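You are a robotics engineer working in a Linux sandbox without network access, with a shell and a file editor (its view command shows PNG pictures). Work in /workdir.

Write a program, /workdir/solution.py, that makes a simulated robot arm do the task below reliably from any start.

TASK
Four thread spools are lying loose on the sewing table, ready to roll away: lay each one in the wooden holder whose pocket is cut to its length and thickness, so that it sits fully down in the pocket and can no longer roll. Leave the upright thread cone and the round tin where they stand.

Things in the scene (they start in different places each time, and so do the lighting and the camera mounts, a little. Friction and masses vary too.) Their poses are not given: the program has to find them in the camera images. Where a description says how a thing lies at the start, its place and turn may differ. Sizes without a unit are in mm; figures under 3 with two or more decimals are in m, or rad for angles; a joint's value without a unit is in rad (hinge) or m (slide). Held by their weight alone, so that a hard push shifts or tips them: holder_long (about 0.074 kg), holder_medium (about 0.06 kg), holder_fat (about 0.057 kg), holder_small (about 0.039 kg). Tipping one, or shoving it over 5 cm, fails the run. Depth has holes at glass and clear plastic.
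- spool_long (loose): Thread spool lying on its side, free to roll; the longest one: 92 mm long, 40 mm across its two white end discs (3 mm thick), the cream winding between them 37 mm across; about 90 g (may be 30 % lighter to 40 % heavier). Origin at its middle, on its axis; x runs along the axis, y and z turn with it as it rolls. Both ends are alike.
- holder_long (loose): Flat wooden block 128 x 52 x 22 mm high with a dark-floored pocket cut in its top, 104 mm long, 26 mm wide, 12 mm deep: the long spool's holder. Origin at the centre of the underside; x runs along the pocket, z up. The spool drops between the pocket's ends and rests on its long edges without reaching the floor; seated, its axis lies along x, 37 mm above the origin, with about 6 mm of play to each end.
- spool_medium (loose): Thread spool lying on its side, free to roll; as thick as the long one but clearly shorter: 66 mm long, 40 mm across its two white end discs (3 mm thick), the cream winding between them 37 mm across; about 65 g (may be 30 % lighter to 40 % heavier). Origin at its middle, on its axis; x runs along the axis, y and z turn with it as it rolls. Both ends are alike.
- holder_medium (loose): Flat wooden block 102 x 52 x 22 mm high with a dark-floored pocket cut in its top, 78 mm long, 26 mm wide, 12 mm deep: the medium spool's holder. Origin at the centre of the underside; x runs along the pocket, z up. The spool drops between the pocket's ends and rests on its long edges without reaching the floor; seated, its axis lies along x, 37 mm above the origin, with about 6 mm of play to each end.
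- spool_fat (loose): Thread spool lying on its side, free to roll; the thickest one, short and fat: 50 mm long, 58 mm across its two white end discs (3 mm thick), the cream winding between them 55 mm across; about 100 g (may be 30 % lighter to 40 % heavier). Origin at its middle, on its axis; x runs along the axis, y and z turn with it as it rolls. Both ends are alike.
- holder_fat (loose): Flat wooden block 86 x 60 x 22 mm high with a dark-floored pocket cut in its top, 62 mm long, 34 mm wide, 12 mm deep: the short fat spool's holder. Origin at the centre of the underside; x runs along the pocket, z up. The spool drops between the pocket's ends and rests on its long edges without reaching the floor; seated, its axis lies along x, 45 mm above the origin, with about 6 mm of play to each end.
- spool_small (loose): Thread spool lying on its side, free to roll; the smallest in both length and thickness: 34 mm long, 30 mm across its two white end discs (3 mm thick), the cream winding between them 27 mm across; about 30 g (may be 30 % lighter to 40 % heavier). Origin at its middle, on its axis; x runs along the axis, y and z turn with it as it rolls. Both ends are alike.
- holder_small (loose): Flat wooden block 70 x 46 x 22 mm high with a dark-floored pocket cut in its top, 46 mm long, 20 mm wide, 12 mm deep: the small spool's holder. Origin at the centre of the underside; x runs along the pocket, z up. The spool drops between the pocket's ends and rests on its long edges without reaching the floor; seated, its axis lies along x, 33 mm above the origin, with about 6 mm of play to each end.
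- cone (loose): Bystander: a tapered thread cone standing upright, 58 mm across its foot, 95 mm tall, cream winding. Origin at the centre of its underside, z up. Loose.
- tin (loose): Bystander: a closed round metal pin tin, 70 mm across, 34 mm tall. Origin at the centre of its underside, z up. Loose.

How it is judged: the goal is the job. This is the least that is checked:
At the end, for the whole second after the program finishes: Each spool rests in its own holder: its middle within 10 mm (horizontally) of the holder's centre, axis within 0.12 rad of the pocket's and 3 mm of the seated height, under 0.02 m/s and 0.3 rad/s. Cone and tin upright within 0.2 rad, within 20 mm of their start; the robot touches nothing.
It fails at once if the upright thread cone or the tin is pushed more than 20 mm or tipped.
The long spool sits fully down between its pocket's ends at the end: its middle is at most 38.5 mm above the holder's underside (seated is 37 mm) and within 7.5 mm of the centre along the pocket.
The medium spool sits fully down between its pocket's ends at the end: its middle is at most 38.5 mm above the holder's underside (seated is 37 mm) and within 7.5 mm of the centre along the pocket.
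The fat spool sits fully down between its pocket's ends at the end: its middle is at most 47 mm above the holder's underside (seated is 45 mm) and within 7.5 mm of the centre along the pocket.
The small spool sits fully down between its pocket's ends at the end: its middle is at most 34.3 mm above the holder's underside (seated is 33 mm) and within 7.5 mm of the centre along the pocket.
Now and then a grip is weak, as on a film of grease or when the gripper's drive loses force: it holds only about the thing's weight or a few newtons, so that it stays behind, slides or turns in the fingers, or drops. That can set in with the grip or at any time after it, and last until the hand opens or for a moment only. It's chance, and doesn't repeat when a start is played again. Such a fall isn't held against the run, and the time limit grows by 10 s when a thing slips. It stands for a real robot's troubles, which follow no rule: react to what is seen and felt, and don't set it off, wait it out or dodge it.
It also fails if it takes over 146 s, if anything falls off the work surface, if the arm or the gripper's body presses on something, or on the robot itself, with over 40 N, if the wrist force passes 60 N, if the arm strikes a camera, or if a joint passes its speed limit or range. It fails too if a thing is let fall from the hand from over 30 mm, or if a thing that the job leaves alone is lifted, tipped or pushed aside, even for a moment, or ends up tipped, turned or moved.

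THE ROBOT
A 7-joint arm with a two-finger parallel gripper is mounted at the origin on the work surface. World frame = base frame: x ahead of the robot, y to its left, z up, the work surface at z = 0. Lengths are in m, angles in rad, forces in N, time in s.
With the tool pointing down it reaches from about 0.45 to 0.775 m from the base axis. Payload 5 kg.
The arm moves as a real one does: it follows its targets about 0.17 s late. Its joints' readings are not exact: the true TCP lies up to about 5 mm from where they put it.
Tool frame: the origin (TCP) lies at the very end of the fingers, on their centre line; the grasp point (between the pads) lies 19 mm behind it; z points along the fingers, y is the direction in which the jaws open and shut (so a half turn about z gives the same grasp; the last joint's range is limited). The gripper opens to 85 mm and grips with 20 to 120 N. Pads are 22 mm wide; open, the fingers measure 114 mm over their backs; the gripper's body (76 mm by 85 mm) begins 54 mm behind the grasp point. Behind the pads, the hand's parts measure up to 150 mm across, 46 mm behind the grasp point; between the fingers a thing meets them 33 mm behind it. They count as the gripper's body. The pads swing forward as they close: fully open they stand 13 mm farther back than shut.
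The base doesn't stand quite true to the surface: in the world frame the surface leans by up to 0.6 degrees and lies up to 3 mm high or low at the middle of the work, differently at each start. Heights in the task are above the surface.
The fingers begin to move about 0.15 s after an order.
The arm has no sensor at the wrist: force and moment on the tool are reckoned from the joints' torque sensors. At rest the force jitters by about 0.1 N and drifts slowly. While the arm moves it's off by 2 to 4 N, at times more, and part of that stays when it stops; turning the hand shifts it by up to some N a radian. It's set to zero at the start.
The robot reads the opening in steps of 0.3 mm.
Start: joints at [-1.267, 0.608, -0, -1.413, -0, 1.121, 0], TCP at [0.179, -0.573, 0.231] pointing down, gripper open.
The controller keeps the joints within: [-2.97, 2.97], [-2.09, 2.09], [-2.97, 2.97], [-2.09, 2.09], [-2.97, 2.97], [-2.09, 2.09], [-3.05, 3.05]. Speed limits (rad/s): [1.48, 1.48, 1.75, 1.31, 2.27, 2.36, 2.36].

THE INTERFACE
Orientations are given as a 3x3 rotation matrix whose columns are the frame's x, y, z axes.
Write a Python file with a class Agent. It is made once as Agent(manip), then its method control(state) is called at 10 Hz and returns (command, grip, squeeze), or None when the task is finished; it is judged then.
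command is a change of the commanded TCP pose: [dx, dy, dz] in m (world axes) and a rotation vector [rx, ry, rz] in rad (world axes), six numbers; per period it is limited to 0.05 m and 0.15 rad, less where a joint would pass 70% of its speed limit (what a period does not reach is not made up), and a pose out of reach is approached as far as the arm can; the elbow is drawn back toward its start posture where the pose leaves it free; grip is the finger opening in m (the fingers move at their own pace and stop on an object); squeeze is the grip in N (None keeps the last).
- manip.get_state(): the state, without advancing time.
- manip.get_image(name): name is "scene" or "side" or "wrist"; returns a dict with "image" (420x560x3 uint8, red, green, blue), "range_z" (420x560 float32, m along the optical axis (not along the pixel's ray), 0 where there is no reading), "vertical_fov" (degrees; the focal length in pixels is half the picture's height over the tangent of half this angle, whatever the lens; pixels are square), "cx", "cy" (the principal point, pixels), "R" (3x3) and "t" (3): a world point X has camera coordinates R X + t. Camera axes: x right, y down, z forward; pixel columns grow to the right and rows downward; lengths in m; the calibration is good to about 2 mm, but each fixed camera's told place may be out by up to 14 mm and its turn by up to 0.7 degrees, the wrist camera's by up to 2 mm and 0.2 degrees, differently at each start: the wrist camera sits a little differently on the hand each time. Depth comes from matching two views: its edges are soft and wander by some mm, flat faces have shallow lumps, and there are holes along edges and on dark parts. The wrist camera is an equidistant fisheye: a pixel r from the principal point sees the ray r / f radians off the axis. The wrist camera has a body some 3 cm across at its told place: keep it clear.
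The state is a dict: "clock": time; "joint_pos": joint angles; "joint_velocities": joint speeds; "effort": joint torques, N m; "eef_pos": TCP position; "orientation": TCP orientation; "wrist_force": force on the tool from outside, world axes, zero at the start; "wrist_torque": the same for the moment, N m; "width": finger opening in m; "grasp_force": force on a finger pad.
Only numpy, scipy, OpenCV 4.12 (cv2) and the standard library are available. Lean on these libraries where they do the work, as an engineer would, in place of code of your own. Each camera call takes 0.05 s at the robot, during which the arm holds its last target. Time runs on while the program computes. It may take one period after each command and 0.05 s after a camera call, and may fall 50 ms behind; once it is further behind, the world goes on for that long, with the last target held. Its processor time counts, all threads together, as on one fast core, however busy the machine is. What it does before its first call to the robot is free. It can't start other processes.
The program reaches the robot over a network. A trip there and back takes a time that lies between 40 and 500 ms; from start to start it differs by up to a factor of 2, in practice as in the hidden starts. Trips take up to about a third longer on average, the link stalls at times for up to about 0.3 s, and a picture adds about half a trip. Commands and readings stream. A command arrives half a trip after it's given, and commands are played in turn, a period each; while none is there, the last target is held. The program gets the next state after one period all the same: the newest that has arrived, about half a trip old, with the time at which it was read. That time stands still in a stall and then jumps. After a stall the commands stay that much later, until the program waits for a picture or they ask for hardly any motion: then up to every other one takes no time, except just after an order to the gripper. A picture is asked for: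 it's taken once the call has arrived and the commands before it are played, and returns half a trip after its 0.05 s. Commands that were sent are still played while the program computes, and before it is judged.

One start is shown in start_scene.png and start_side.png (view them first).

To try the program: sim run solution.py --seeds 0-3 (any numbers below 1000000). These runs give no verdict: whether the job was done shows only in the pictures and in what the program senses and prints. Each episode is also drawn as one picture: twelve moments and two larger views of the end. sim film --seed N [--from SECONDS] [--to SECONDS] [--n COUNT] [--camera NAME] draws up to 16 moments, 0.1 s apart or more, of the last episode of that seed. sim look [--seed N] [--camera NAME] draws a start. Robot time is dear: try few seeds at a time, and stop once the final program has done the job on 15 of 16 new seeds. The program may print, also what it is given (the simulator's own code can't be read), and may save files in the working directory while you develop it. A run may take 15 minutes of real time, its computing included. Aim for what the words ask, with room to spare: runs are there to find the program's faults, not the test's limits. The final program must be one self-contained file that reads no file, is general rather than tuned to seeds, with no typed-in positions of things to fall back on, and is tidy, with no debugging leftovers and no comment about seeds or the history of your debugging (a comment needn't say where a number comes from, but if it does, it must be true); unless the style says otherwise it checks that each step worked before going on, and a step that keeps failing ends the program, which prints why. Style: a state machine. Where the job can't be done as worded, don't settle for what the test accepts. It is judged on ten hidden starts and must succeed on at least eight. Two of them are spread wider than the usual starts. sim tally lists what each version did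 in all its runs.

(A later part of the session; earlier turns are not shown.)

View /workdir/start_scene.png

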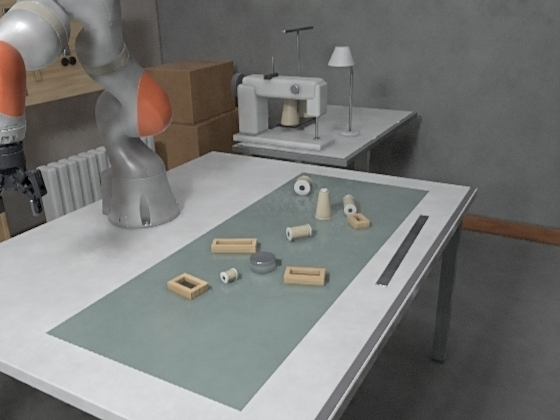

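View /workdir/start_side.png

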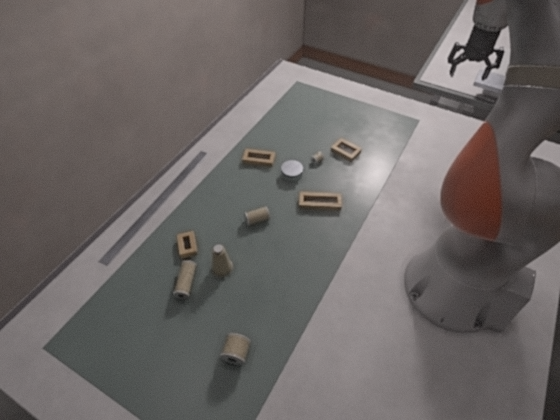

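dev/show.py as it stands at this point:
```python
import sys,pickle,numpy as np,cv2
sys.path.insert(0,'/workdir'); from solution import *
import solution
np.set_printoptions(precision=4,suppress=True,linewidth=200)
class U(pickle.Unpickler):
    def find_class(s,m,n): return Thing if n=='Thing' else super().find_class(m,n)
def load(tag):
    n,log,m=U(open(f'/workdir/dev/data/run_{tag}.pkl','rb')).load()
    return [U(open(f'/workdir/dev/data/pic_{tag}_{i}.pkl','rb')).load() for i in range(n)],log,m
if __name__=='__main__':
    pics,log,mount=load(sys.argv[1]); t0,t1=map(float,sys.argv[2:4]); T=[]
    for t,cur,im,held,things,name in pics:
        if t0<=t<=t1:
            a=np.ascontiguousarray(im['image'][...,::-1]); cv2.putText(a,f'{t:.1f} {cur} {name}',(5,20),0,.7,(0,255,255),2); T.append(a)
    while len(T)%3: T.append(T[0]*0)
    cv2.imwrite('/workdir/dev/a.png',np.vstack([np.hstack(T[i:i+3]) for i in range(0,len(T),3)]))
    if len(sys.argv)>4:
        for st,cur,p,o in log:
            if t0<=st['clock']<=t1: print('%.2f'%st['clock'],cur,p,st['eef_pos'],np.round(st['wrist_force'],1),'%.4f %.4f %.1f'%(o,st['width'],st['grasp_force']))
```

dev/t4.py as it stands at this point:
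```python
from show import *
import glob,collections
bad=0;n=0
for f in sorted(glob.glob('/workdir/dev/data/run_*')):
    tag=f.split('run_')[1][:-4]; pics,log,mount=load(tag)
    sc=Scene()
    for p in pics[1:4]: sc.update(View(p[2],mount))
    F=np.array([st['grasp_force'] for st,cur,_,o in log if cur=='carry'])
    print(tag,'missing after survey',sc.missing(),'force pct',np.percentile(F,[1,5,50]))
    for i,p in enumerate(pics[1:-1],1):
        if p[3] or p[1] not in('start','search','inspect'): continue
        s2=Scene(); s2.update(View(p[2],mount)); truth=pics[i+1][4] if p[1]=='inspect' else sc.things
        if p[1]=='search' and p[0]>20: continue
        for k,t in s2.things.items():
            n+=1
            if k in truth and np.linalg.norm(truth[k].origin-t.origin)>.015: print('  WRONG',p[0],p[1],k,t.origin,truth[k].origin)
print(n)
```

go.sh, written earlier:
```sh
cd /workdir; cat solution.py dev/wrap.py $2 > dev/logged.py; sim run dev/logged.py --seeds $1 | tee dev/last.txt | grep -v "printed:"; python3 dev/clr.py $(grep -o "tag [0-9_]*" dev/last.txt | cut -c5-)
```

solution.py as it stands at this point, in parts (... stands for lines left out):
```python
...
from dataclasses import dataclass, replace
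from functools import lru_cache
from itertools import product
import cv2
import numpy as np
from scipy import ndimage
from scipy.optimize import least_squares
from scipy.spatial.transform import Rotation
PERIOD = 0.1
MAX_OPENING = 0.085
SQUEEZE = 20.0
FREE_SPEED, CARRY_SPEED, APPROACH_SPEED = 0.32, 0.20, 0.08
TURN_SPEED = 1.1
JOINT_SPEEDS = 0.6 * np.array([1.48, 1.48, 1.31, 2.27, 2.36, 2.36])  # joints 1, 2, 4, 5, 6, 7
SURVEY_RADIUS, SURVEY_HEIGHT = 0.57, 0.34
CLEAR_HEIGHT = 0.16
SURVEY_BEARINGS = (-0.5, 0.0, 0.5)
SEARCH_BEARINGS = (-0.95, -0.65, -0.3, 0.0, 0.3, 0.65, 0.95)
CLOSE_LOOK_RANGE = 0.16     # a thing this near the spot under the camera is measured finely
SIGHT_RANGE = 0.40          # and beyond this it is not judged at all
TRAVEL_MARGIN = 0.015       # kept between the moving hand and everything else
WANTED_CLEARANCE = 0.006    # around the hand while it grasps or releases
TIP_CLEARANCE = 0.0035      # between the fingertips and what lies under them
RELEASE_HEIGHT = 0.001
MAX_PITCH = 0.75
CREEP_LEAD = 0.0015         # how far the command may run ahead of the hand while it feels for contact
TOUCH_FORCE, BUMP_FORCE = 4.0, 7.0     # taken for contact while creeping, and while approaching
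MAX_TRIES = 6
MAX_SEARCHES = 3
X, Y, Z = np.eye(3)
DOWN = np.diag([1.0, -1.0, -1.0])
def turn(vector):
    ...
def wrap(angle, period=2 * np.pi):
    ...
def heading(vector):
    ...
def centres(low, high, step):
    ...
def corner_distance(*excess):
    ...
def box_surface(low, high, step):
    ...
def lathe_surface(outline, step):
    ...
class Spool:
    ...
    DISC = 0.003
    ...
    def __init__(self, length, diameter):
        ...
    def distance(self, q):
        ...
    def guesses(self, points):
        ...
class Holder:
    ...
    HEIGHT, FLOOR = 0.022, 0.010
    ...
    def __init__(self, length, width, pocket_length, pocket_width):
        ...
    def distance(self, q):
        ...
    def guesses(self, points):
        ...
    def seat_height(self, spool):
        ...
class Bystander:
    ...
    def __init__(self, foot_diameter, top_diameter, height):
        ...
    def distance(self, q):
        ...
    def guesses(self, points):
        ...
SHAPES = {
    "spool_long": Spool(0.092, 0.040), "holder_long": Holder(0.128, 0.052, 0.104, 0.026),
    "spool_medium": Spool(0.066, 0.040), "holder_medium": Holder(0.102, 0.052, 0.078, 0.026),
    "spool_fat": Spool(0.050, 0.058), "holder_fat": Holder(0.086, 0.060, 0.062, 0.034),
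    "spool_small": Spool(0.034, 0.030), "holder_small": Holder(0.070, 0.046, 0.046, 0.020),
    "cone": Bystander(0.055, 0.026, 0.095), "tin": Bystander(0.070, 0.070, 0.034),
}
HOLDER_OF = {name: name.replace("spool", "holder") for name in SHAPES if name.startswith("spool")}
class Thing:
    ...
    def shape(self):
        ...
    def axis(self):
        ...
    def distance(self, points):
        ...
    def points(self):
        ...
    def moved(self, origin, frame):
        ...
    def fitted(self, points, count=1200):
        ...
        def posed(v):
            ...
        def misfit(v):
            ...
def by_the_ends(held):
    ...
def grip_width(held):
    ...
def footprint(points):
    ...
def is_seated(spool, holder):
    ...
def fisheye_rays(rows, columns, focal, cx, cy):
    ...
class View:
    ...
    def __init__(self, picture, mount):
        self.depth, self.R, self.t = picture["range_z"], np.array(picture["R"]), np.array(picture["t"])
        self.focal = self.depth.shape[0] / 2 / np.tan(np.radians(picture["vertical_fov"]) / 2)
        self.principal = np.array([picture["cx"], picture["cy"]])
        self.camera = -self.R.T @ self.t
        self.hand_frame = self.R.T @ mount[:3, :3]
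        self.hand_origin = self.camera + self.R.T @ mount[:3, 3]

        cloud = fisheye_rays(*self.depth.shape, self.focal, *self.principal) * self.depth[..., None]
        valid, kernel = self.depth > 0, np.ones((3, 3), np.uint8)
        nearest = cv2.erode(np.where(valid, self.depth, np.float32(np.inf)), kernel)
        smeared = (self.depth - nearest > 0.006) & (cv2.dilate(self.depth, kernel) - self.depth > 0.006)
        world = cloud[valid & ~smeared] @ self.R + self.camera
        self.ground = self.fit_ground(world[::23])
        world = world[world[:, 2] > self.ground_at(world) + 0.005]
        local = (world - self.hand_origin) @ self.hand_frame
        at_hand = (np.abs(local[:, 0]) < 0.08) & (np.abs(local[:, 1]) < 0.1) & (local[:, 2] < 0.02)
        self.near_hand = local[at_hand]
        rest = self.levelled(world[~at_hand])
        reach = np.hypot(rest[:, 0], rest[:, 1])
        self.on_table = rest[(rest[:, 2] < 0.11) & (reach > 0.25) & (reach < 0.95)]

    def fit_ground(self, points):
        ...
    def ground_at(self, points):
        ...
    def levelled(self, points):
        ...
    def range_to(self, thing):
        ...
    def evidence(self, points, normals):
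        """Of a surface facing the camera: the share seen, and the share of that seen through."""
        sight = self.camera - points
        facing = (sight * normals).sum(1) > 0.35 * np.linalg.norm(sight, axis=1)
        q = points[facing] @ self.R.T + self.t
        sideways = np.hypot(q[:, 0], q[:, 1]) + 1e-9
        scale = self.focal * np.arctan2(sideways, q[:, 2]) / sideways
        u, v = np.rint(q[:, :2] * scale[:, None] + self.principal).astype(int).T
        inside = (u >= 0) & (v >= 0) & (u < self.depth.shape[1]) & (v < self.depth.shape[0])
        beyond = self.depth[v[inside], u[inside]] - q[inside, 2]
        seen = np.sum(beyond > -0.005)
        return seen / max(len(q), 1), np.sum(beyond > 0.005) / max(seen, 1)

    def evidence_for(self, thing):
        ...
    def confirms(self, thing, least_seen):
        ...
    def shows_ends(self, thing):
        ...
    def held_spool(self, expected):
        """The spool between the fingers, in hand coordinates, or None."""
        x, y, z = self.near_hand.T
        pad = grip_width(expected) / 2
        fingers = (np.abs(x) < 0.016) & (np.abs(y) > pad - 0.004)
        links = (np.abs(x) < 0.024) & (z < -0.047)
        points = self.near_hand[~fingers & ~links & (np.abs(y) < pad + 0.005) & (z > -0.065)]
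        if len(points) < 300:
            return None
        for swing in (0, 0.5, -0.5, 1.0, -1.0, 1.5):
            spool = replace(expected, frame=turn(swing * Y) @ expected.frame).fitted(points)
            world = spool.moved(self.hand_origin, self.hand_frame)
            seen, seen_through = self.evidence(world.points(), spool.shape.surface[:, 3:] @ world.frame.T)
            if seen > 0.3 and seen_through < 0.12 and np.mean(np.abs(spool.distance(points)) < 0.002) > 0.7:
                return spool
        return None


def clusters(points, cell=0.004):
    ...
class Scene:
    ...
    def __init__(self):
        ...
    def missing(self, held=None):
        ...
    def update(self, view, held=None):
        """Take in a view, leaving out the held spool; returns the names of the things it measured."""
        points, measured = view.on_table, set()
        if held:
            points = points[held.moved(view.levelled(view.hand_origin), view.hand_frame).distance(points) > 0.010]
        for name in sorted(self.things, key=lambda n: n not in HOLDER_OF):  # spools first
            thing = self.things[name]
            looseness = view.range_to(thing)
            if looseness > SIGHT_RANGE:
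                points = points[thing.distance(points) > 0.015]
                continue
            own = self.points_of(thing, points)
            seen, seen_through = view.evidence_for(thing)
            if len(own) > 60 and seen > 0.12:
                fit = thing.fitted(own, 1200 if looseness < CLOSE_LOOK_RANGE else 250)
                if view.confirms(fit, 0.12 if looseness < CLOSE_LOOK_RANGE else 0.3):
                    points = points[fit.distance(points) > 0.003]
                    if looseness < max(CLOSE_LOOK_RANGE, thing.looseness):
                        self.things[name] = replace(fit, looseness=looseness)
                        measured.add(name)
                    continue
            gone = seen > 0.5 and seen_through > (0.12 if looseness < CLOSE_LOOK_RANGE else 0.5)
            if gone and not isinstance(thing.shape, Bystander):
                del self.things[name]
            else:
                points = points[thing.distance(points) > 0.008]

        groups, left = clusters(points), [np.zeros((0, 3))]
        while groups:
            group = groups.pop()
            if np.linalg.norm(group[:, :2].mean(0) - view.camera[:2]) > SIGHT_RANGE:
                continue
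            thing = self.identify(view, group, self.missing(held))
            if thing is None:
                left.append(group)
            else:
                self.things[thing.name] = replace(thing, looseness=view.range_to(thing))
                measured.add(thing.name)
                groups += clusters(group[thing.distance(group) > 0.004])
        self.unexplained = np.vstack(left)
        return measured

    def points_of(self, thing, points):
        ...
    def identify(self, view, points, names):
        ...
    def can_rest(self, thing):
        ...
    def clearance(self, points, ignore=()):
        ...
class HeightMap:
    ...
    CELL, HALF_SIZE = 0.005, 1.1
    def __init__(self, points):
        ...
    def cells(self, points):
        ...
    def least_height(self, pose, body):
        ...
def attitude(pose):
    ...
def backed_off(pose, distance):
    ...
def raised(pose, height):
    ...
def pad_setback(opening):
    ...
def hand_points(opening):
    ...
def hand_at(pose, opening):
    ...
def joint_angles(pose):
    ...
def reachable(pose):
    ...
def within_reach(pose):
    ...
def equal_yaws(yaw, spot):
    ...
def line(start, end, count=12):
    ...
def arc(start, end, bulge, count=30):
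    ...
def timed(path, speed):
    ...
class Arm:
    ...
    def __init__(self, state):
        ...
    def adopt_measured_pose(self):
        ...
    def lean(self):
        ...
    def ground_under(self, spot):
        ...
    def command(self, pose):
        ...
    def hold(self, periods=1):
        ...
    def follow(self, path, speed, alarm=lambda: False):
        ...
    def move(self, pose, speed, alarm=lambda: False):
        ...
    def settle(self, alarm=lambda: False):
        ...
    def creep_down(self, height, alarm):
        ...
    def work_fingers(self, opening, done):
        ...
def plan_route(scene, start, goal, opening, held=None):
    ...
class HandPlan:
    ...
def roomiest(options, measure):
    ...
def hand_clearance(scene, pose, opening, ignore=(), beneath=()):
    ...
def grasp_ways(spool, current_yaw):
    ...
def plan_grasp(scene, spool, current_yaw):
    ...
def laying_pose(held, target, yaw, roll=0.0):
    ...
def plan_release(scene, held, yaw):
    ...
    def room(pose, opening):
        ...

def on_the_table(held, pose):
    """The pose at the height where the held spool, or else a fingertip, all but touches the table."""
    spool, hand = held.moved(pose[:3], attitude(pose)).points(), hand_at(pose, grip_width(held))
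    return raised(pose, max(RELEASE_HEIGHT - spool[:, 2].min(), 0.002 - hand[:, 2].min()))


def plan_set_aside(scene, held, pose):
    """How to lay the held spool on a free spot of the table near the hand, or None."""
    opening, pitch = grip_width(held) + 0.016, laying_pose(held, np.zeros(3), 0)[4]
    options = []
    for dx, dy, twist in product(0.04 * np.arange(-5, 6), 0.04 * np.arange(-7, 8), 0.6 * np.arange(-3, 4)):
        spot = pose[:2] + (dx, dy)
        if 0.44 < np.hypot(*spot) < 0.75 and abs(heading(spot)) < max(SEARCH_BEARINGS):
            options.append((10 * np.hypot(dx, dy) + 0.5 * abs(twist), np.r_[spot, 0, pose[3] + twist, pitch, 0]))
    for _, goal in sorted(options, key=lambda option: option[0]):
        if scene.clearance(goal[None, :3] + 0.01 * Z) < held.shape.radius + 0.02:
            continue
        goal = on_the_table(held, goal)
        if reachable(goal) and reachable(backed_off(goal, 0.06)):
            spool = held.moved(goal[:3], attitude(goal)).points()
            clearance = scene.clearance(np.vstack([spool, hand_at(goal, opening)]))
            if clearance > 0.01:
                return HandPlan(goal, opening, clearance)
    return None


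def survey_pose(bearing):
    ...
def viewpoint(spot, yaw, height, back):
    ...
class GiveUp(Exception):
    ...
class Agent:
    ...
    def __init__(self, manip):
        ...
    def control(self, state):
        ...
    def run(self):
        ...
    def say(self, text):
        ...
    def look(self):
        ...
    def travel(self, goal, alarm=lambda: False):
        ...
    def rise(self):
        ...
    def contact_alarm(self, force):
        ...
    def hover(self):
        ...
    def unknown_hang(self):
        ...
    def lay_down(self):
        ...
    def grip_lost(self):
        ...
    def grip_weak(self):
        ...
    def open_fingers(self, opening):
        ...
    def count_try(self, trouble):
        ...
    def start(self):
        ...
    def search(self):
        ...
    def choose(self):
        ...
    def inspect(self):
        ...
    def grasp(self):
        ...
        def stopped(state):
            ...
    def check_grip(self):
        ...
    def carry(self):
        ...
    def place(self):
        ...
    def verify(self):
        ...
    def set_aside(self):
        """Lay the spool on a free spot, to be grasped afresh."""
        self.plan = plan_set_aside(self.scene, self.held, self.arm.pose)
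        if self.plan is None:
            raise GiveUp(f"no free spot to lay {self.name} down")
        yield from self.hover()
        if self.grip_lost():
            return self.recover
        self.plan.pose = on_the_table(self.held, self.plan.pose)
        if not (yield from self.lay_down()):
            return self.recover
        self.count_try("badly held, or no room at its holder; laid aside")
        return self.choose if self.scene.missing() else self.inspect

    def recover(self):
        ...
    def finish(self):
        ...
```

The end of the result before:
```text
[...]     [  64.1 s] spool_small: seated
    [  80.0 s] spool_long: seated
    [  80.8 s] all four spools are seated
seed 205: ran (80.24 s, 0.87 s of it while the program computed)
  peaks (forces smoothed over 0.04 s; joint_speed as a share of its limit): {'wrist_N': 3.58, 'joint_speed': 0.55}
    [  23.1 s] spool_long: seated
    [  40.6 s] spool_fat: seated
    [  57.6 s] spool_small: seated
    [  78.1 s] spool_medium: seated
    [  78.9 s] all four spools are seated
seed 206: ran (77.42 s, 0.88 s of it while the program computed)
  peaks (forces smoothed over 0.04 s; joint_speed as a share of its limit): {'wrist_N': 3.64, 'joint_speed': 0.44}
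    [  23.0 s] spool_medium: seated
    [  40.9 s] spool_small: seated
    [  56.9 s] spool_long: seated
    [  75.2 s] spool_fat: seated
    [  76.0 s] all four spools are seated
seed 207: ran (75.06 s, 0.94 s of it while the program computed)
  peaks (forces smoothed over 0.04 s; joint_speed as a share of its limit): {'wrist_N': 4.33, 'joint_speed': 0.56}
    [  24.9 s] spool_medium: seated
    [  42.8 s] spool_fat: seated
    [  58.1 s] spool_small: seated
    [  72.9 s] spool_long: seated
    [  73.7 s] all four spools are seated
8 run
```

```bash
cd /workdir; cat > dev/stop.py <<'E'
MAX_TRIES = 1
E
bash dev/go.sh 201 dev/stop.py; cat > dev/stop2.py <<'E'
Agent.search = Agent.finish
E
bash dev/go.sh 204 dev/stop2.py
```

```text
seed 201: ran (75.13 s, 0.94 s of it while the program computed)
  peaks (forces smoothed over 0.04 s; joint_speed as a share of its limit): {'wrist_N': 2.99, 'joint_speed': 0.48}
    [  16.6 s]    held [  0.5777  -2.1214 -12.9312] [ 1.      0.0076 -0.0003] w 0.0361 F 23
    [  23.5 s] spool_long: seated
    [  23.5 s]    seat [ 0.1783 -0.3391 -0.5843] [ 1.      0.0021 -0.0009]
    [  33.0 s]    held [ -0.0255  -2.1089 -17.1183] [1.     0.007  0.0036] w 0.0544 F 22
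    [  40.0 s] spool_fat: seated
    [  40.0 s]    seat [ 0.1376 -0.1606 -0.8473] [1.     0.0019 0.0006]
    [  50.2 s]    held [  0.6594  -2.0846 -13.0453] [-1.     -0.0076  0.0015] w 0.0361 F 23
    [  57.2 s] spool_medium: seated
    [  57.2 s]    seat [-0.214   0.0879 -0.5887] [ 1.     -0.0013 -0.0019]
    [  64.2 s]    aside: seen False [ 0.      0.     -8.0263] [-1. -0. -0.] w 0.0261 F 22.9
    [  73.7 s] spool_small: badly held, or no room at its holder; laid aside
    [  73.7 s] giving up: spool_small failed 1 times, last: badly held, or no room at its holder; laid aside
    tag 2041291_10259 sta@0.0 ins@7.0 gra@9.2 che@12.5 car@13.2 pla@16.6 ver@22.3 ins@23.5 gra@25.0 che@28.5 car@29.2 pla@33.0 ver@38.7 ins@40.0 gra@41.8 che@45.2 car@46.0 pla@50.2 ver@56.0 ins@57.2 gra@60.1 che@63.4 set@64.2
seed 201 drawn, picture: /workdir/pics/film_36_201.png
1 run
2041291_10259 {'other': (14.5, 'spool_medium', 'carry', 14.9), 'tin': (31.7, 'tin', 'carry', 15.3), 'cone': (14.4, 'cone', 'inspect', 58.1)}
seed 204: ran (71.51 s, 0.89 s of it while the program computed)
  peaks (forces smoothed over 0.04 s; joint_speed as a share of its limit): {'wrist_N': 3.83, 'joint_speed': 0.56}
    [  15.0 s]    held [  0.0844  -2.2538 -12.792 ] [-1.      0.0019  0.0011] w 0.0361 F 23
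    [  21.7 s] spool_long: seated
    [  21.7 s]    seat [ 0.5706  0.0772 -0.813 ] [-1.     -0.0044 -0.0051]
    [  31.2 s]    held [ 0.4214 -2.2024 -7.7399] [0.9995 0.0314 0.0093] w 0.0261 F 23
    [  38.0 s] spool_small: seated
    [  38.0 s]    seat [-0.2377  0.0128 -0.5371] [ 1.     -0.0016  0.0066]
    [  46.2 s]    held [  0.3649  -2.2629 -12.8541] [ 1.     -0.0025 -0.0017] w 0.0361 F 23
    [  52.7 s] spool_medium: seated
    [  52.7 s]    seat [ 0.0715 -0.1826 -0.5891] [ 1.     -0.0001 -0.0034]
    [  62.6 s]    held [ -0.1162  -2.1709 -17.0645] [ 1.     -0.002   0.0024] w 0.0544 F 22
    [  69.3 s] spool_fat: seated
    [  69.3 s]    seat [ 0.1244 -0.2719 -0.679 ] [1.     0.0082 0.002 ]
    [  70.1 s] all four spools are seated
    tag 2049528_11737 sta@0.0 ins@6.8 gra@9.1 che@12.3 car@13.0 pla@15.0 ver@20.5 ins@21.7 gra@24.8 che@27.9 car@28.6 pla@31.2 ver@36.8 ins@38.0 gra@39.7 che@42.9 car@43.6 pla@46.2 ver@51.6 ins@52.7 gra@54.3 che@57.7 car@58.5 pla@62.6 ver@68.2 fin@69.3
seed 204 drawn, picture: /workdir/pics/film_37_204.png
1 run
2049528_11737 {'other': (15.6, 'spool_medium', 'carry', 59.9), 'tin': (18.1, 'tin', 'carry', 44.4), 'cone': (15.0, 'cone', 'inspect', 22.6)}
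```

```bash
cd /workdir; cat > dev/t6.py <<'E'
from show import *
import glob
T=[]
for f in sorted(glob.glob('/workdir/dev/data/run_*')):
    tag=f.split('run_')[1][:-4]; pics,log,mount=load(tag); done=set()
    for t,cur,im,held,things,name in pics:
        if cur=='check_grip' and name not in done or cur=='set_aside':
            done.add(name); v=View(im,mount); x,y,z=v.near_hand.T; pad=grip_width(held)/2
            P=v.near_hand[~((abs(x)<.016)&(abs(y)>pad-.004))&~((abs(x)<.024)&(z<-.047))&(abs(y)<pad+.005)&(z>-.065)]
            sp=held.fitted(P); w=sp.moved(v.hand_origin,v.hand_frame); d=abs(sp.distance(P))
            print(tag,round(t,1),name,len(P),np.array(v.evidence(w.points(),sp.shape.surface[:,3:]@w.frame.T)),round(np.mean(d<.002),2),sp.origin*1000,v.held_spool(held) is not None)
            if name=='spool_small' and tag[:3]=='204' and len(T)<3:
                a=np.zeros((500,600,3),'u1')
                for Q,c in((v.near_hand,(90,90,90)),(P[d<.002],(0,255,0)),(P[d>=.002],(0,0,255))):
                    Q=Q[(abs(Q[:,1])<.04)&(Q[:,2]>-.075)&(abs(Q[:,0])<.035)]
                    a[(Q[:,2]*4000+350).astype(int),np.clip(Q[:,1]*4000+150,0,299).astype(int)]=c; a[(Q[:,2]*4000+350).astype(int),(Q[:,0]*4000+450).astype(int)]=c
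                T.append(np.vstack([a,cv2.resize(im['image'][220:420,170:410,::-1],(600,500))]))
cv2.imwrite('dev/a.png',np.hstack(T))
E
OPENBLAS_NUM_THREADS=1 python3 dev/t6.py
```

View /workdir/dev/a.png

```text
1925470_24832 12.2 spool_small 3996 [0.9021 0.    ] 0.99 [ 0.4335 -1.0104 -8.1441] True
1925470_24832 47.8 spool_fat 16524 [0.9043 0.0139] 0.99 [  0.5492  -1.01   -17.3369] True
1925470_24832 71.8 spool_medium 11357 [0.93 0.  ] 1.0 [  0.5601  -1.0393 -13.2177] True
1925470_24832 95.0 spool_long 13995 [0.8206 0.    ] 1.0 [  0.4559  -1.1145 -13.0861] True
1925470_24833 12.4 spool_medium 11257 [0.9364 0.    ] 1.0 [  0.398   -1.8432 -12.9981] True
1925470_24833 37.0 spool_long 14013 [0.8314 0.0046] 1.0 [  0.9301  -1.7937 -13.0429] True
1925470_24833 60.7 spool_fat 16324 [0.9095 0.0138] 1.0 [  0.1796  -1.7966 -17.1493] True
1925470_24833 84.2 spool_small 3967 [0.9021 0.    ] 0.99 [ 0.6108 -1.781  -7.7885] True
1925471_24835 22.3 spool_fat 16063 [0.8995 0.0028] 1.0 [ -0.6292  -3.0428 -17.2579] True
1925471_24835 59.3 spool_small 4386 [0.8951 0.    ] 0.89 [ 0.5358 -2.8255 -7.9964] True
1925471_24835 82.5 spool_long 13811 [0.8077 0.0095] 1.0 [  0.1154  -2.8705 -13.215 ] True
1925471_24835 106.1 spool_medium 11219 [0.9212 0.0045] 1.0 [ -0.2981  -2.9611 -13.1227] True
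1936932_1361 12.4 spool_fat 16385 [0.92   0.0054] 1.0 [ -0.1505  -0.6497 -16.9512] True
1936932_1361 27.5 spool_medium 9708 [0.9279 0.    ] 1.0 [ 1.2047 -0.7041 -6.909 ] True
1936932_1361 68.3 spool_small 5193 [0.9091 0.0077] 0.72 [-0.9329 -0.7642 -7.7018] True
1936932_1361 84.2 spool_long 13928 [0.8282 0.0046] 1.0 [  0.0113  -0.659  -12.8191] True
1992683_20500 21.6 spool_medium 10931 [0.9256 0.    ] 1.0 [ -0.0516  -0.0022 -10.7259] True
1992683_20500 22.7 spool_medium 10972 [0.9344 0.    ] 1.0 [ -0.0472   0.0006 -10.7539] True
1992683_20500 32.1 spool_medium 8854 [0.7768 0.9483] 0.45 [  0.4491  -1.9496 -23.5164] False
1992683_20500 53.3 spool_small 3987 [0.8951 0.    ] 0.99 [-0.1847  0.0387 -7.8251] True
1992683_20500 71.2 spool_long 13699 [0.7977 0.    ] 1.0 [ -0.3352  -0.006  -12.8864] True
1992683_20500 86.7 spool_fat 16262 [0.9    0.0139] 1.0 [  0.1289   0.0474 -17.092 ] True
1992690_20499 12.8 spool_fat 16331 [0.9198 0.0109] 1.0 [ -0.4907  -2.3341 -17.1406] True
1992690_20499 13.9 spool_fat 16373 [0.9173 0.0055] 1.0 [ -0.473   -2.2765 -17.2083] True
1992690_20499 37.1 spool_long 14009 [0.8538 0.    ] 1.0 [  0.0283  -2.2614 -12.8227] True
1992690_20499 51.7 spool_small 4183 [0.9021 0.    ] 0.93 [-0.2913 -2.3199 -8.0464] True
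1992690_20499 66.4 spool_medium 11251 [0.9319 0.    ] 1.0 [  0.0422  -2.1822 -13.1216] True
2041291_10259 13.0 spool_long 13801 [0.8077 0.0048] 1.0 [  0.6536  -2.0881 -12.9341] True
2041291_10259 29.0 spool_fat 16079 [0.8875 0.0028] 1.0 [  0.016   -2.1403 -17.1057] True
2041291_10259 45.7 spool_medium 11265 [0.928  0.0046] 1.0 [  0.6948  -2.1544 -12.9547] True
2041291_10259 63.9 spool_small 6912 [0.8951 0.    ] 0.57 [ 0.7037 -2.0352 -8.0787] False
2041291_10259 65.0 spool_small 6578 [0.9091 0.    ] 0.6 [ 0.6627 -2.1196 -8.1032] False
2049528_11737 12.8 spool_long 13651 [0.8038 0.0096] 1.0 [  0.0281  -2.2893 -12.7296] True
2049528_11737 28.4 spool_small 3912 [0.9021 0.    ] 0.99 [ 0.5234 -2.2631 -7.7659] True
2049528_11737 43.4 spool_medium 11189 [0.9174 0.0045] 1.0 [  0.3761  -2.3082 -12.8199] True
2049528_11737 58.2 spool_fat 16086 [0.8972 0.0056] 1.0 [ -0.131   -2.2313 -17.1204] True
```

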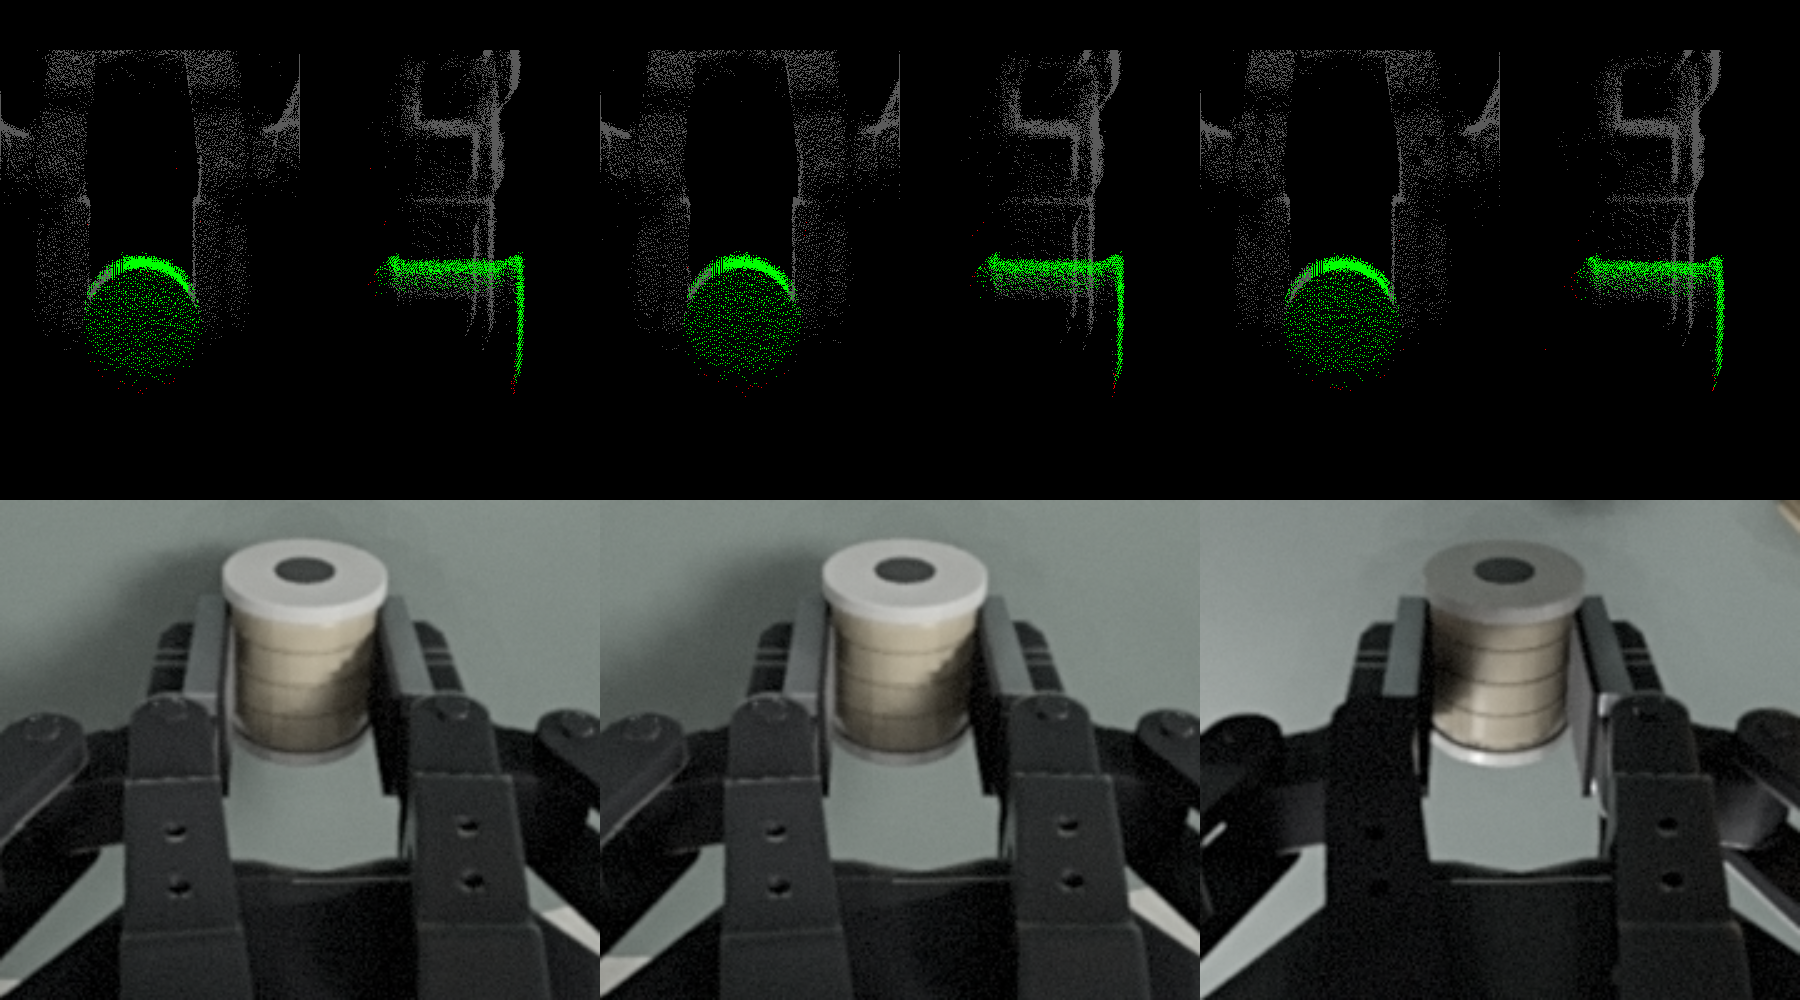

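```bash
cd /workdir; cat > dev/t7.py <<'E'
from show import *
for tag,tt in(('2041291_10259',63.9),('1936932_1361',68.3),('1925471_24835',59.3)):
    pics,log,mount=load(tag); t,cur,im,held,things,name=min(pics,key=lambda p:abs(p[0]-tt))
    v=View(im,mount); x,y,z=v.near_hand.T; pad=grip_width(held)/2
    P=v.near_hand[~((abs(x)<.016)&(abs(y)>pad-.004))&~((abs(x)<.024)&(z<-.047))&(abs(y)<pad+.005)&(z>-.065)]
    sp=held.fitted(P); B=P[abs(sp.distance(P))>.002]; print(len(B),np.percentile(B,[5,25,50,75,95],axis=0)*1000)
E
python3 dev/t7.py
```

```text
2955 [[ 54.2966 -17.4539   2.5916]
 [ 61.8593 -13.3401   3.2595]
 [ 68.6263  -7.9654   3.7124]
 [ 74.5281  -1.6414   4.1872]
 [ 79.0044   5.1017   5.0158]]
1476 [[60.7547 -9.4036 15.3126]
 [67.48   -0.1946 16.1109]
 [72.0259  6.6109 16.5865]
 [76.1187 12.535  17.0757]
 [79.1506 17.2048 17.9639]]
481 [[-78.8619 -17.8118   9.4875]
 [-74.8414 -15.227   13.7875]
 [-70.9713 -11.8606  14.2801]
 [-67.1213  -7.2985  15.2061]
 [-61.2848  -2.615   18.8586]]
```

```bash
cd /workdir; python3 - <<'E'
s=open('solution.py').read()
def R(a,b):
    global s
    assert s.count(a)==1,a
    s=s.replace(a,b)
R('''        points = self.near_hand[~fingers & ~links & (np.abs(y) < pad + 0.005) & (z > -0.065)]
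''','''        extent = np.hypot(expected.shape.length / 2, expected.shape.radius) + 0.012
        in_range = np.linalg.norm(self.near_hand - expected.origin, axis=1) < extent
        points = self.near_hand[in_range & ~fingers & ~links & (np.abs(y) < pad + 0.005) & (z > -0.065)]
''')
R('''            if seen > 0.3 and seen_through < 0.12 and np.mean(np.abs(spool.distance(points)) < 0.002) > 0.7:
''','''            misfit = np.abs(spool.distance(points))
            if seen > 0.4 and seen_through < 0.12 and np.sum(misfit < 0.002) > 0.8 * np.sum(misfit < 0.008) > 200:
''')
R('''def plan_set_aside(scene, held, pose):
    """How to lay the held spool on a free spot of the table near the hand, or None."""''','''def plan_set_aside(scene, held, pose, room):
    """How to lay the held spool on the table near the hand with `room` around it, or None."""''')
R("< held.shape.radius + 0.02:","< held.shape.radius + room:")
R('''            clearance = scene.clearance(np.vstack([spool, hand_at(goal, opening)]))
            if clearance > 0.01:
''','''            clearance = scene.clearance(hand_at(goal, opening))
            if clearance > WANTED_CLEARANCE and scene.clearance(spool) > room:
''')
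R('''        """Lay the spool on a free spot, to be grasped afresh."""
        self.plan = plan_set_aside(self.scene, self.held, self.arm.pose)
''','''        """Lay the spool on a free spot, to be grasped afresh; a roomier one if it gave trouble before."""
        room = 0.05 if self.tries[self.name] or by_the_ends(self.held) else 0.015
        self.plan = plan_set_aside(self.scene, self.held, self.arm.pose, room)
''')
open('solution.py','w').write(s)
E
cat > dev/t8.py <<'E'
from show import *
import glob,time
n=0;bad=[]
for f in sorted(glob.glob('/workdir/dev/data/run_*')):
    tag=f.split('run_')[1][:-4]; pics,log,mount=load(tag)
    for t,cur,im,held,things,name in pics:
        if held:
            n+=1
            if View(im,mount).held_spool(held) is None: bad.append((tag,round(t,1),cur))
    truth=pics[4][4] if pics[4][1]=='inspect' else None
    if truth and tag[:2]=='20':
        t=time.process_time(); sc=Scene(); sc.things=dict(truth); sp=sc.things.pop('spool_long'); p=plan_grasp(sc,sp,0); F=attitude(p.pose)
        print(plan_set_aside(sc,sp.moved(-F.T@p.pose[:3],F.T),p.pose,.05),p.pose,time.process_time()-t)
        for p in pics[1:4]:
            v=View(p[2],mount); G=clusters(v.on_table); s=Scene(); s.update(v)
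            for k,th in truth.items():
                if v.range_to(th)<.33:
                    g=min(G,key=lambda g:np.linalg.norm(g.mean(0)-th.origin)); fit=th.fitted(g)
                    print('  ',round(p[0]),k,round(v.range_to(th),2),np.array(v.evidence_for(fit)),round(np.mean(abs(fit.distance(g))<.002),2),k[0] in'ct' or v.shows_ends(fit),'found' if k in s.things else 'MISSED')
print(n,bad)
E
OPENBLAS_NUM_THREADS=1 python3 dev/t8.py
```

```text
HandPlan(pose=array([ 0.4332,  0.0807,  0.0079,  0.326 , -0.    ,  0.    ]), opening=0.053, clearance=np.float64(0.07953447999021497)) [0.4332 0.0407 0.0059 0.326  0.0031 0.    ] 0.04498838199999966
   2 spool_medium 0.2 [0.9947 0.0372] 0.97 True found
   2 holder_long 0.03 [0.9904 0.017 ] 0.96 True found
   2 tin 0.12 [0.9921 0.068 ] 0.97 True found
   2 spool_fat 0.11 [0.9952 0.0335] 0.98 True found
   2 spool_small 0.17 [0.9143 0.0417] 0.98 True found
   5 spool_medium 0.16 [1.     0.0265] 0.98 True found
   5 holder_fat 0.09 [0.9636 0.0189] 0.96 True found
   5 holder_long 0.31 [0.9013 0.0073] 0.94 True found
   5 tin 0.25 [0.9942 0.0529] 0.98 True found
   5 spool_small 0.32 [0.8932 0.0978] 0.99 True found
   5 cone 0.27 [0.98   0.0306] 0.92 True found
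   5 spool_long 0.22 [0.9596 0.0702] 0.99 True found
   7 holder_fat 0.24 [0.9264 0.021 ] 0.95 True found
   7 cone 0.12 [1.     0.0211] 0.94 True found
   7 holder_medium 0.1 [0.9734 0.0365] 0.97 True found
   7 spool_long 0.31 [0.596  0.0678] 0.98 False MISSED
   7 holder_small 0.1 [0.9398 0.0296] 0.95 True found
HandPlan(pose=array([ 0.5726,  0.4187,  0.0079,  1.8611, -0.    ,  0.    ]), opening=0.053, clearance=np.float64(0.0859710515885588)) [ 0.5726  0.4187  0.0059  1.8611 -0.0004  0.    ] 0.06631680899999992
   2 spool_medium 0.05 [0.9894 0.0535] 0.98 True found
   2 holder_small 0.19 [0.9167 0.0303] 0.97 True found
   2 tin 0.07 [1.     0.0595] 0.98 True found
   2 holder_medium 0.24 [0.8846 0.0401] 0.96 True found
   2 spool_fat 0.22 [0.9349 0.0825] 0.99 True found
   5 spool_medium 0.33 [1.    0.037] 0.97 True found
   5 holder_small 0.15 [0.9306 0.0348] 0.97 True found
   5 tin 0.31 [0.9946 0.0545] 0.98 True found
   5 holder_medium 0.29 [0.8558 0.0309] 0.95 True found
   5 holder_fat 0.22 [0.9212 0.0362] 0.95 True found
   5 spool_small 0.13 [1.     0.0488] 0.99 True found
   5 cone 0.28 [0.9937 0.0351] 0.94 True found
   7 holder_fat 0.11 [0.9485 0.0032] 0.96 True found
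   7 spool_small 0.2 [1.    0.069] 0.99 True found
   7 cone 0.08 [1.     0.0952] 0.91 True found
   7 spool_long 0.1 [0.9962 0.0226] 0.98 True found
   7 holder_long 0.22 [0.9519 0.0328] 0.96 True found
122 [('1925470_24832', 14.4, 'check_grip'), ('1925470_24832', 50.0, 'check_grip'), ('1925470_24832', 74.0, 'check_grip'), ('1925470_24833', 14.6, 'check_grip'), ('1925470_24833', 62.9, 'check_grip'), ('1925471_24835', 24.4, 'check_grip'), ('1925471_24835', 61.4, 'check_grip'), ('1925471_24835', 84.7, 'check_grip'), ('1992683_20500', 32.1, 'set_aside')]
```

```bash
cd /workdir; python3 - <<'E'
s=open('solution.py').read()
def R(a,b):
    global s
    assert s.count(a)==1,a
    s=s.replace(a,b)
R("        nearest = cv2.erode(","        self.nearest = cv2.erode(")
R("smeared = (self.depth - nearest > 0.006)","smeared = (self.depth - self.nearest > 0.006)")
R('''        beyond = self.depth[v[inside], u[inside]] - q[inside, 2]
        seen = np.sum(beyond > -0.005)
        return seen / max(len(q), 1), np.sum(beyond > 0.005) / max(seen, 1)
''','''        pixels, expected = (v[inside], u[inside]), q[inside, 2]
        seen = self.depth[pixels] > expected - 0.005
        seen_through = seen & (self.nearest[pixels] > expected + 0.005)
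        return seen.sum() / max(len(q), 1), seen_through.sum() / max(seen.sum(), 1)
''')
s=s.replace("seen_through < 0.12","seen_through < MAX_SEEN_THROUGH").replace("seen_through > (0.12 if","seen_through > (MAX_SEEN_THROUGH if")
R("TRAVEL_MARGIN = 0.015 ","MAX_SEEN_THROUGH = 0.07     # a fit is wrong if the camera sees past more than this share of it\nTRAVEL_MARGIN = 0.015 ")
R('''            if seen > 0.4 and seen_through < MAX_SEEN_THROUGH and np.sum(misfit < 0.002) > 0.8 * np.sum(misfit < 0.008) > 200:
''','''            snug = np.sum(misfit < 0.002) > 0.8 * np.sum(misfit < 0.008) > 200
            if snug and seen > 0.4 and seen_through < MAX_SEEN_THROUGH:
''')
open('solution.py','w').write(s)
E
export OPENBLAS_NUM_THREADS=1; python3 dev/t8.py | cut -c1-400 | awk '/found|MISSED/{print $2,$5,$(NF)} /^[0-9]/{print}' | paste - - - -; python3 dev/t4.py; awk 'length>120{print FILENAME": "FNR}' solution.py;  sim run solution.py --seeds 300-307 | grep -v -E "printed:|drawn"
```

```text
spool_medium 0. found	holder_long 0. found	tin 0.004 found	spool_fat 0. found
spool_small 0. found	spool_medium 0.] found	holder_fat 0. found	holder_long 0. found
tin 0.0118] found	spool_small 0. found	cone 0.0068] found	spool_long 0. found
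holder_fat 0. found	cone 0.] found	holder_medium 0. found	spool_long 0. MISSED
holder_small 0. found	spool_medium 0.0053] found	holder_small 0. found	tin 0.] found
holder_medium 0. found	spool_fat 0. found	spool_medium 0.] found	holder_small 0. found
tin 0.0109] found	holder_medium 0. found	holder_fat 0. found	spool_small 0.] found
cone 0. found	holder_fat 0. found	spool_small 0.] found	cone 0.] found
spool_long 0. found	holder_long 0. found	122 [('1925470_24832', 14.4, 'check_grip'), ('1925470_24832', 50.0, 'check_grip'), ('1925470_24832', 74.0, 'check_grip'), ('1925470_24833', 14.6, 'check_grip'), ('1925470_24833', 62.9, 'check_grip'), ('1925471_24835', 24.4, 'check_grip'), ('1925471_24835', 61.4, 'check_grip'), ('1925471_24835', 84.7, 'check_grip'), ('1992683_20500', 32.1, 'set_aside')]	
1925470_24832 missing after survey [] force pct [21.5458 21.5465 22.6979]
1925470_24833 missing after survey [] force pct [22.3121 22.313  22.556 ]
1925471_24835 missing after survey [] force pct [22.2759 22.2988 22.8764]
1936932_1361 missing after survey [] force pct [21.8652 21.8661 22.8884]
1992683_20500 missing after survey [] force pct [21.6149 21.6155 22.6305]
1992690_20499 missing after survey [] force pct [14.1148 14.1151 23.0634]
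2041291_10259 missing after survey [] force pct [22.3678 22.3692 22.9639]
2049528_11737 missing after survey [] force pct [22.4249 22.4259 22.7142]
292
seed 300: ran (85.02 s, 1.23 s of it while the program computed)
  peaks (forces smoothed over 0.04 s; joint_speed as a share of its limit): {'wrist_N': 5.53, 'joint_speed': 0.52}
    [  22.5 s] spool_long: seated
    [  39.5 s] spool_medium: seated
    [  58.1 s] spool_fat: seated
    [  66.0 s] spool_small: slipped from the hand
    [  82.7 s] spool_small: seated
    [  83.6 s] all four spools are seated
seed 301: ran (76.26 s, 0.83 s of it while the program computed)
  peaks (forces smoothed over 0.04 s; joint_speed as a share of its limit): {'wrist_N': 3.29, 'joint_speed': 0.46}
    [  21.8 s] spool_long: seated
    [  39.3 s] spool_small: seated
    [  56.6 s] spool_fat: seated
    [  74.1 s] spool_medium: seated
    [  74.9 s] all four spools are seated
seed 302: stopped at 64.38 s: the force at the wrist passed 60 N (64.38 s, 0.96 s of it while the program computed)
  peaks (forces smoothed over 0.04 s; joint_speed as a share of its limit): {'wrist_N': 65.14, 'joint_speed': 0.59}
    [  24.8 s] spool_long: seated
    [  41.2 s] spool_small: seated
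    [  56.3 s] spool_fat: seated
seed 303: ran (74.39 s, 1.06 s of it while the program computed)
  peaks (forces smoothed over 0.04 s; joint_speed as a share of its limit): {'wrist_N': 3.95, 'joint_speed': 0.47}
    [  21.8 s] spool_long: seated
    [  38.5 s] spool_fat: seated
    [  56.2 s] spool_small: seated
    [  72.2 s] spool_medium: seated
    [  73.0 s] all four spools are seated
seed 304: ran (74.58 s, 0.62 s of it while the program computed)
  peaks (forces smoothed over 0.04 s; joint_speed as a share of its limit): {'wrist_N': 4.02, 'joint_speed': 0.47}
    [  22.9 s] spool_fat: seated
    [  38.6 s] spool_medium: seated
    [  55.9 s] spool_small: seated
    [  72.4 s] spool_long: seated
    [  73.2 s] all four spools are seated
seed 305: ran (71.98 s, 1.34 s of it while the program computed)
  peaks (forces smoothed over 0.04 s; joint_speed as a share of its limit): {'wrist_N': 3.14, 'joint_speed': 0.56}
    [  21.9 s] spool_fat: seated
    [  37.6 s] spool_long: seated
    [  52.5 s] spool_small: seated
    [  69.8 s] spool_medium: seated
    [  70.6 s] all four spools are seated
seed 306: ran (73.94 s, 0.67 s of it while the program computed)
  peaks (forces smoothed over 0.04 s; joint_speed as a share of its limit): {'wrist_N': 4.4, 'joint_speed': 0.6}
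    [  20.8 s] spool_small: seated
    [  38.7 s] spool_long: seated
    [  54.2 s] spool_fat: seated
    [  71.8 s] spool_medium: seated
    [  72.6 s] all four spools are seated
seed 307: ran (70.66 s, 0.84 s of it while the program computed)
  peaks (forces smoothed over 0.04 s; joint_speed as a share of its limit): {'wrist_N': 4.13, 'joint_speed': 0.52}
    [  23.9 s] spool_fat: seated
    [  39.5 s] spool_medium: seated
    [  54.7 s] spool_long: seated
    [  68.5 s] spool_small: seated
    [  69.3 s] all four spools are seated
8 run
```

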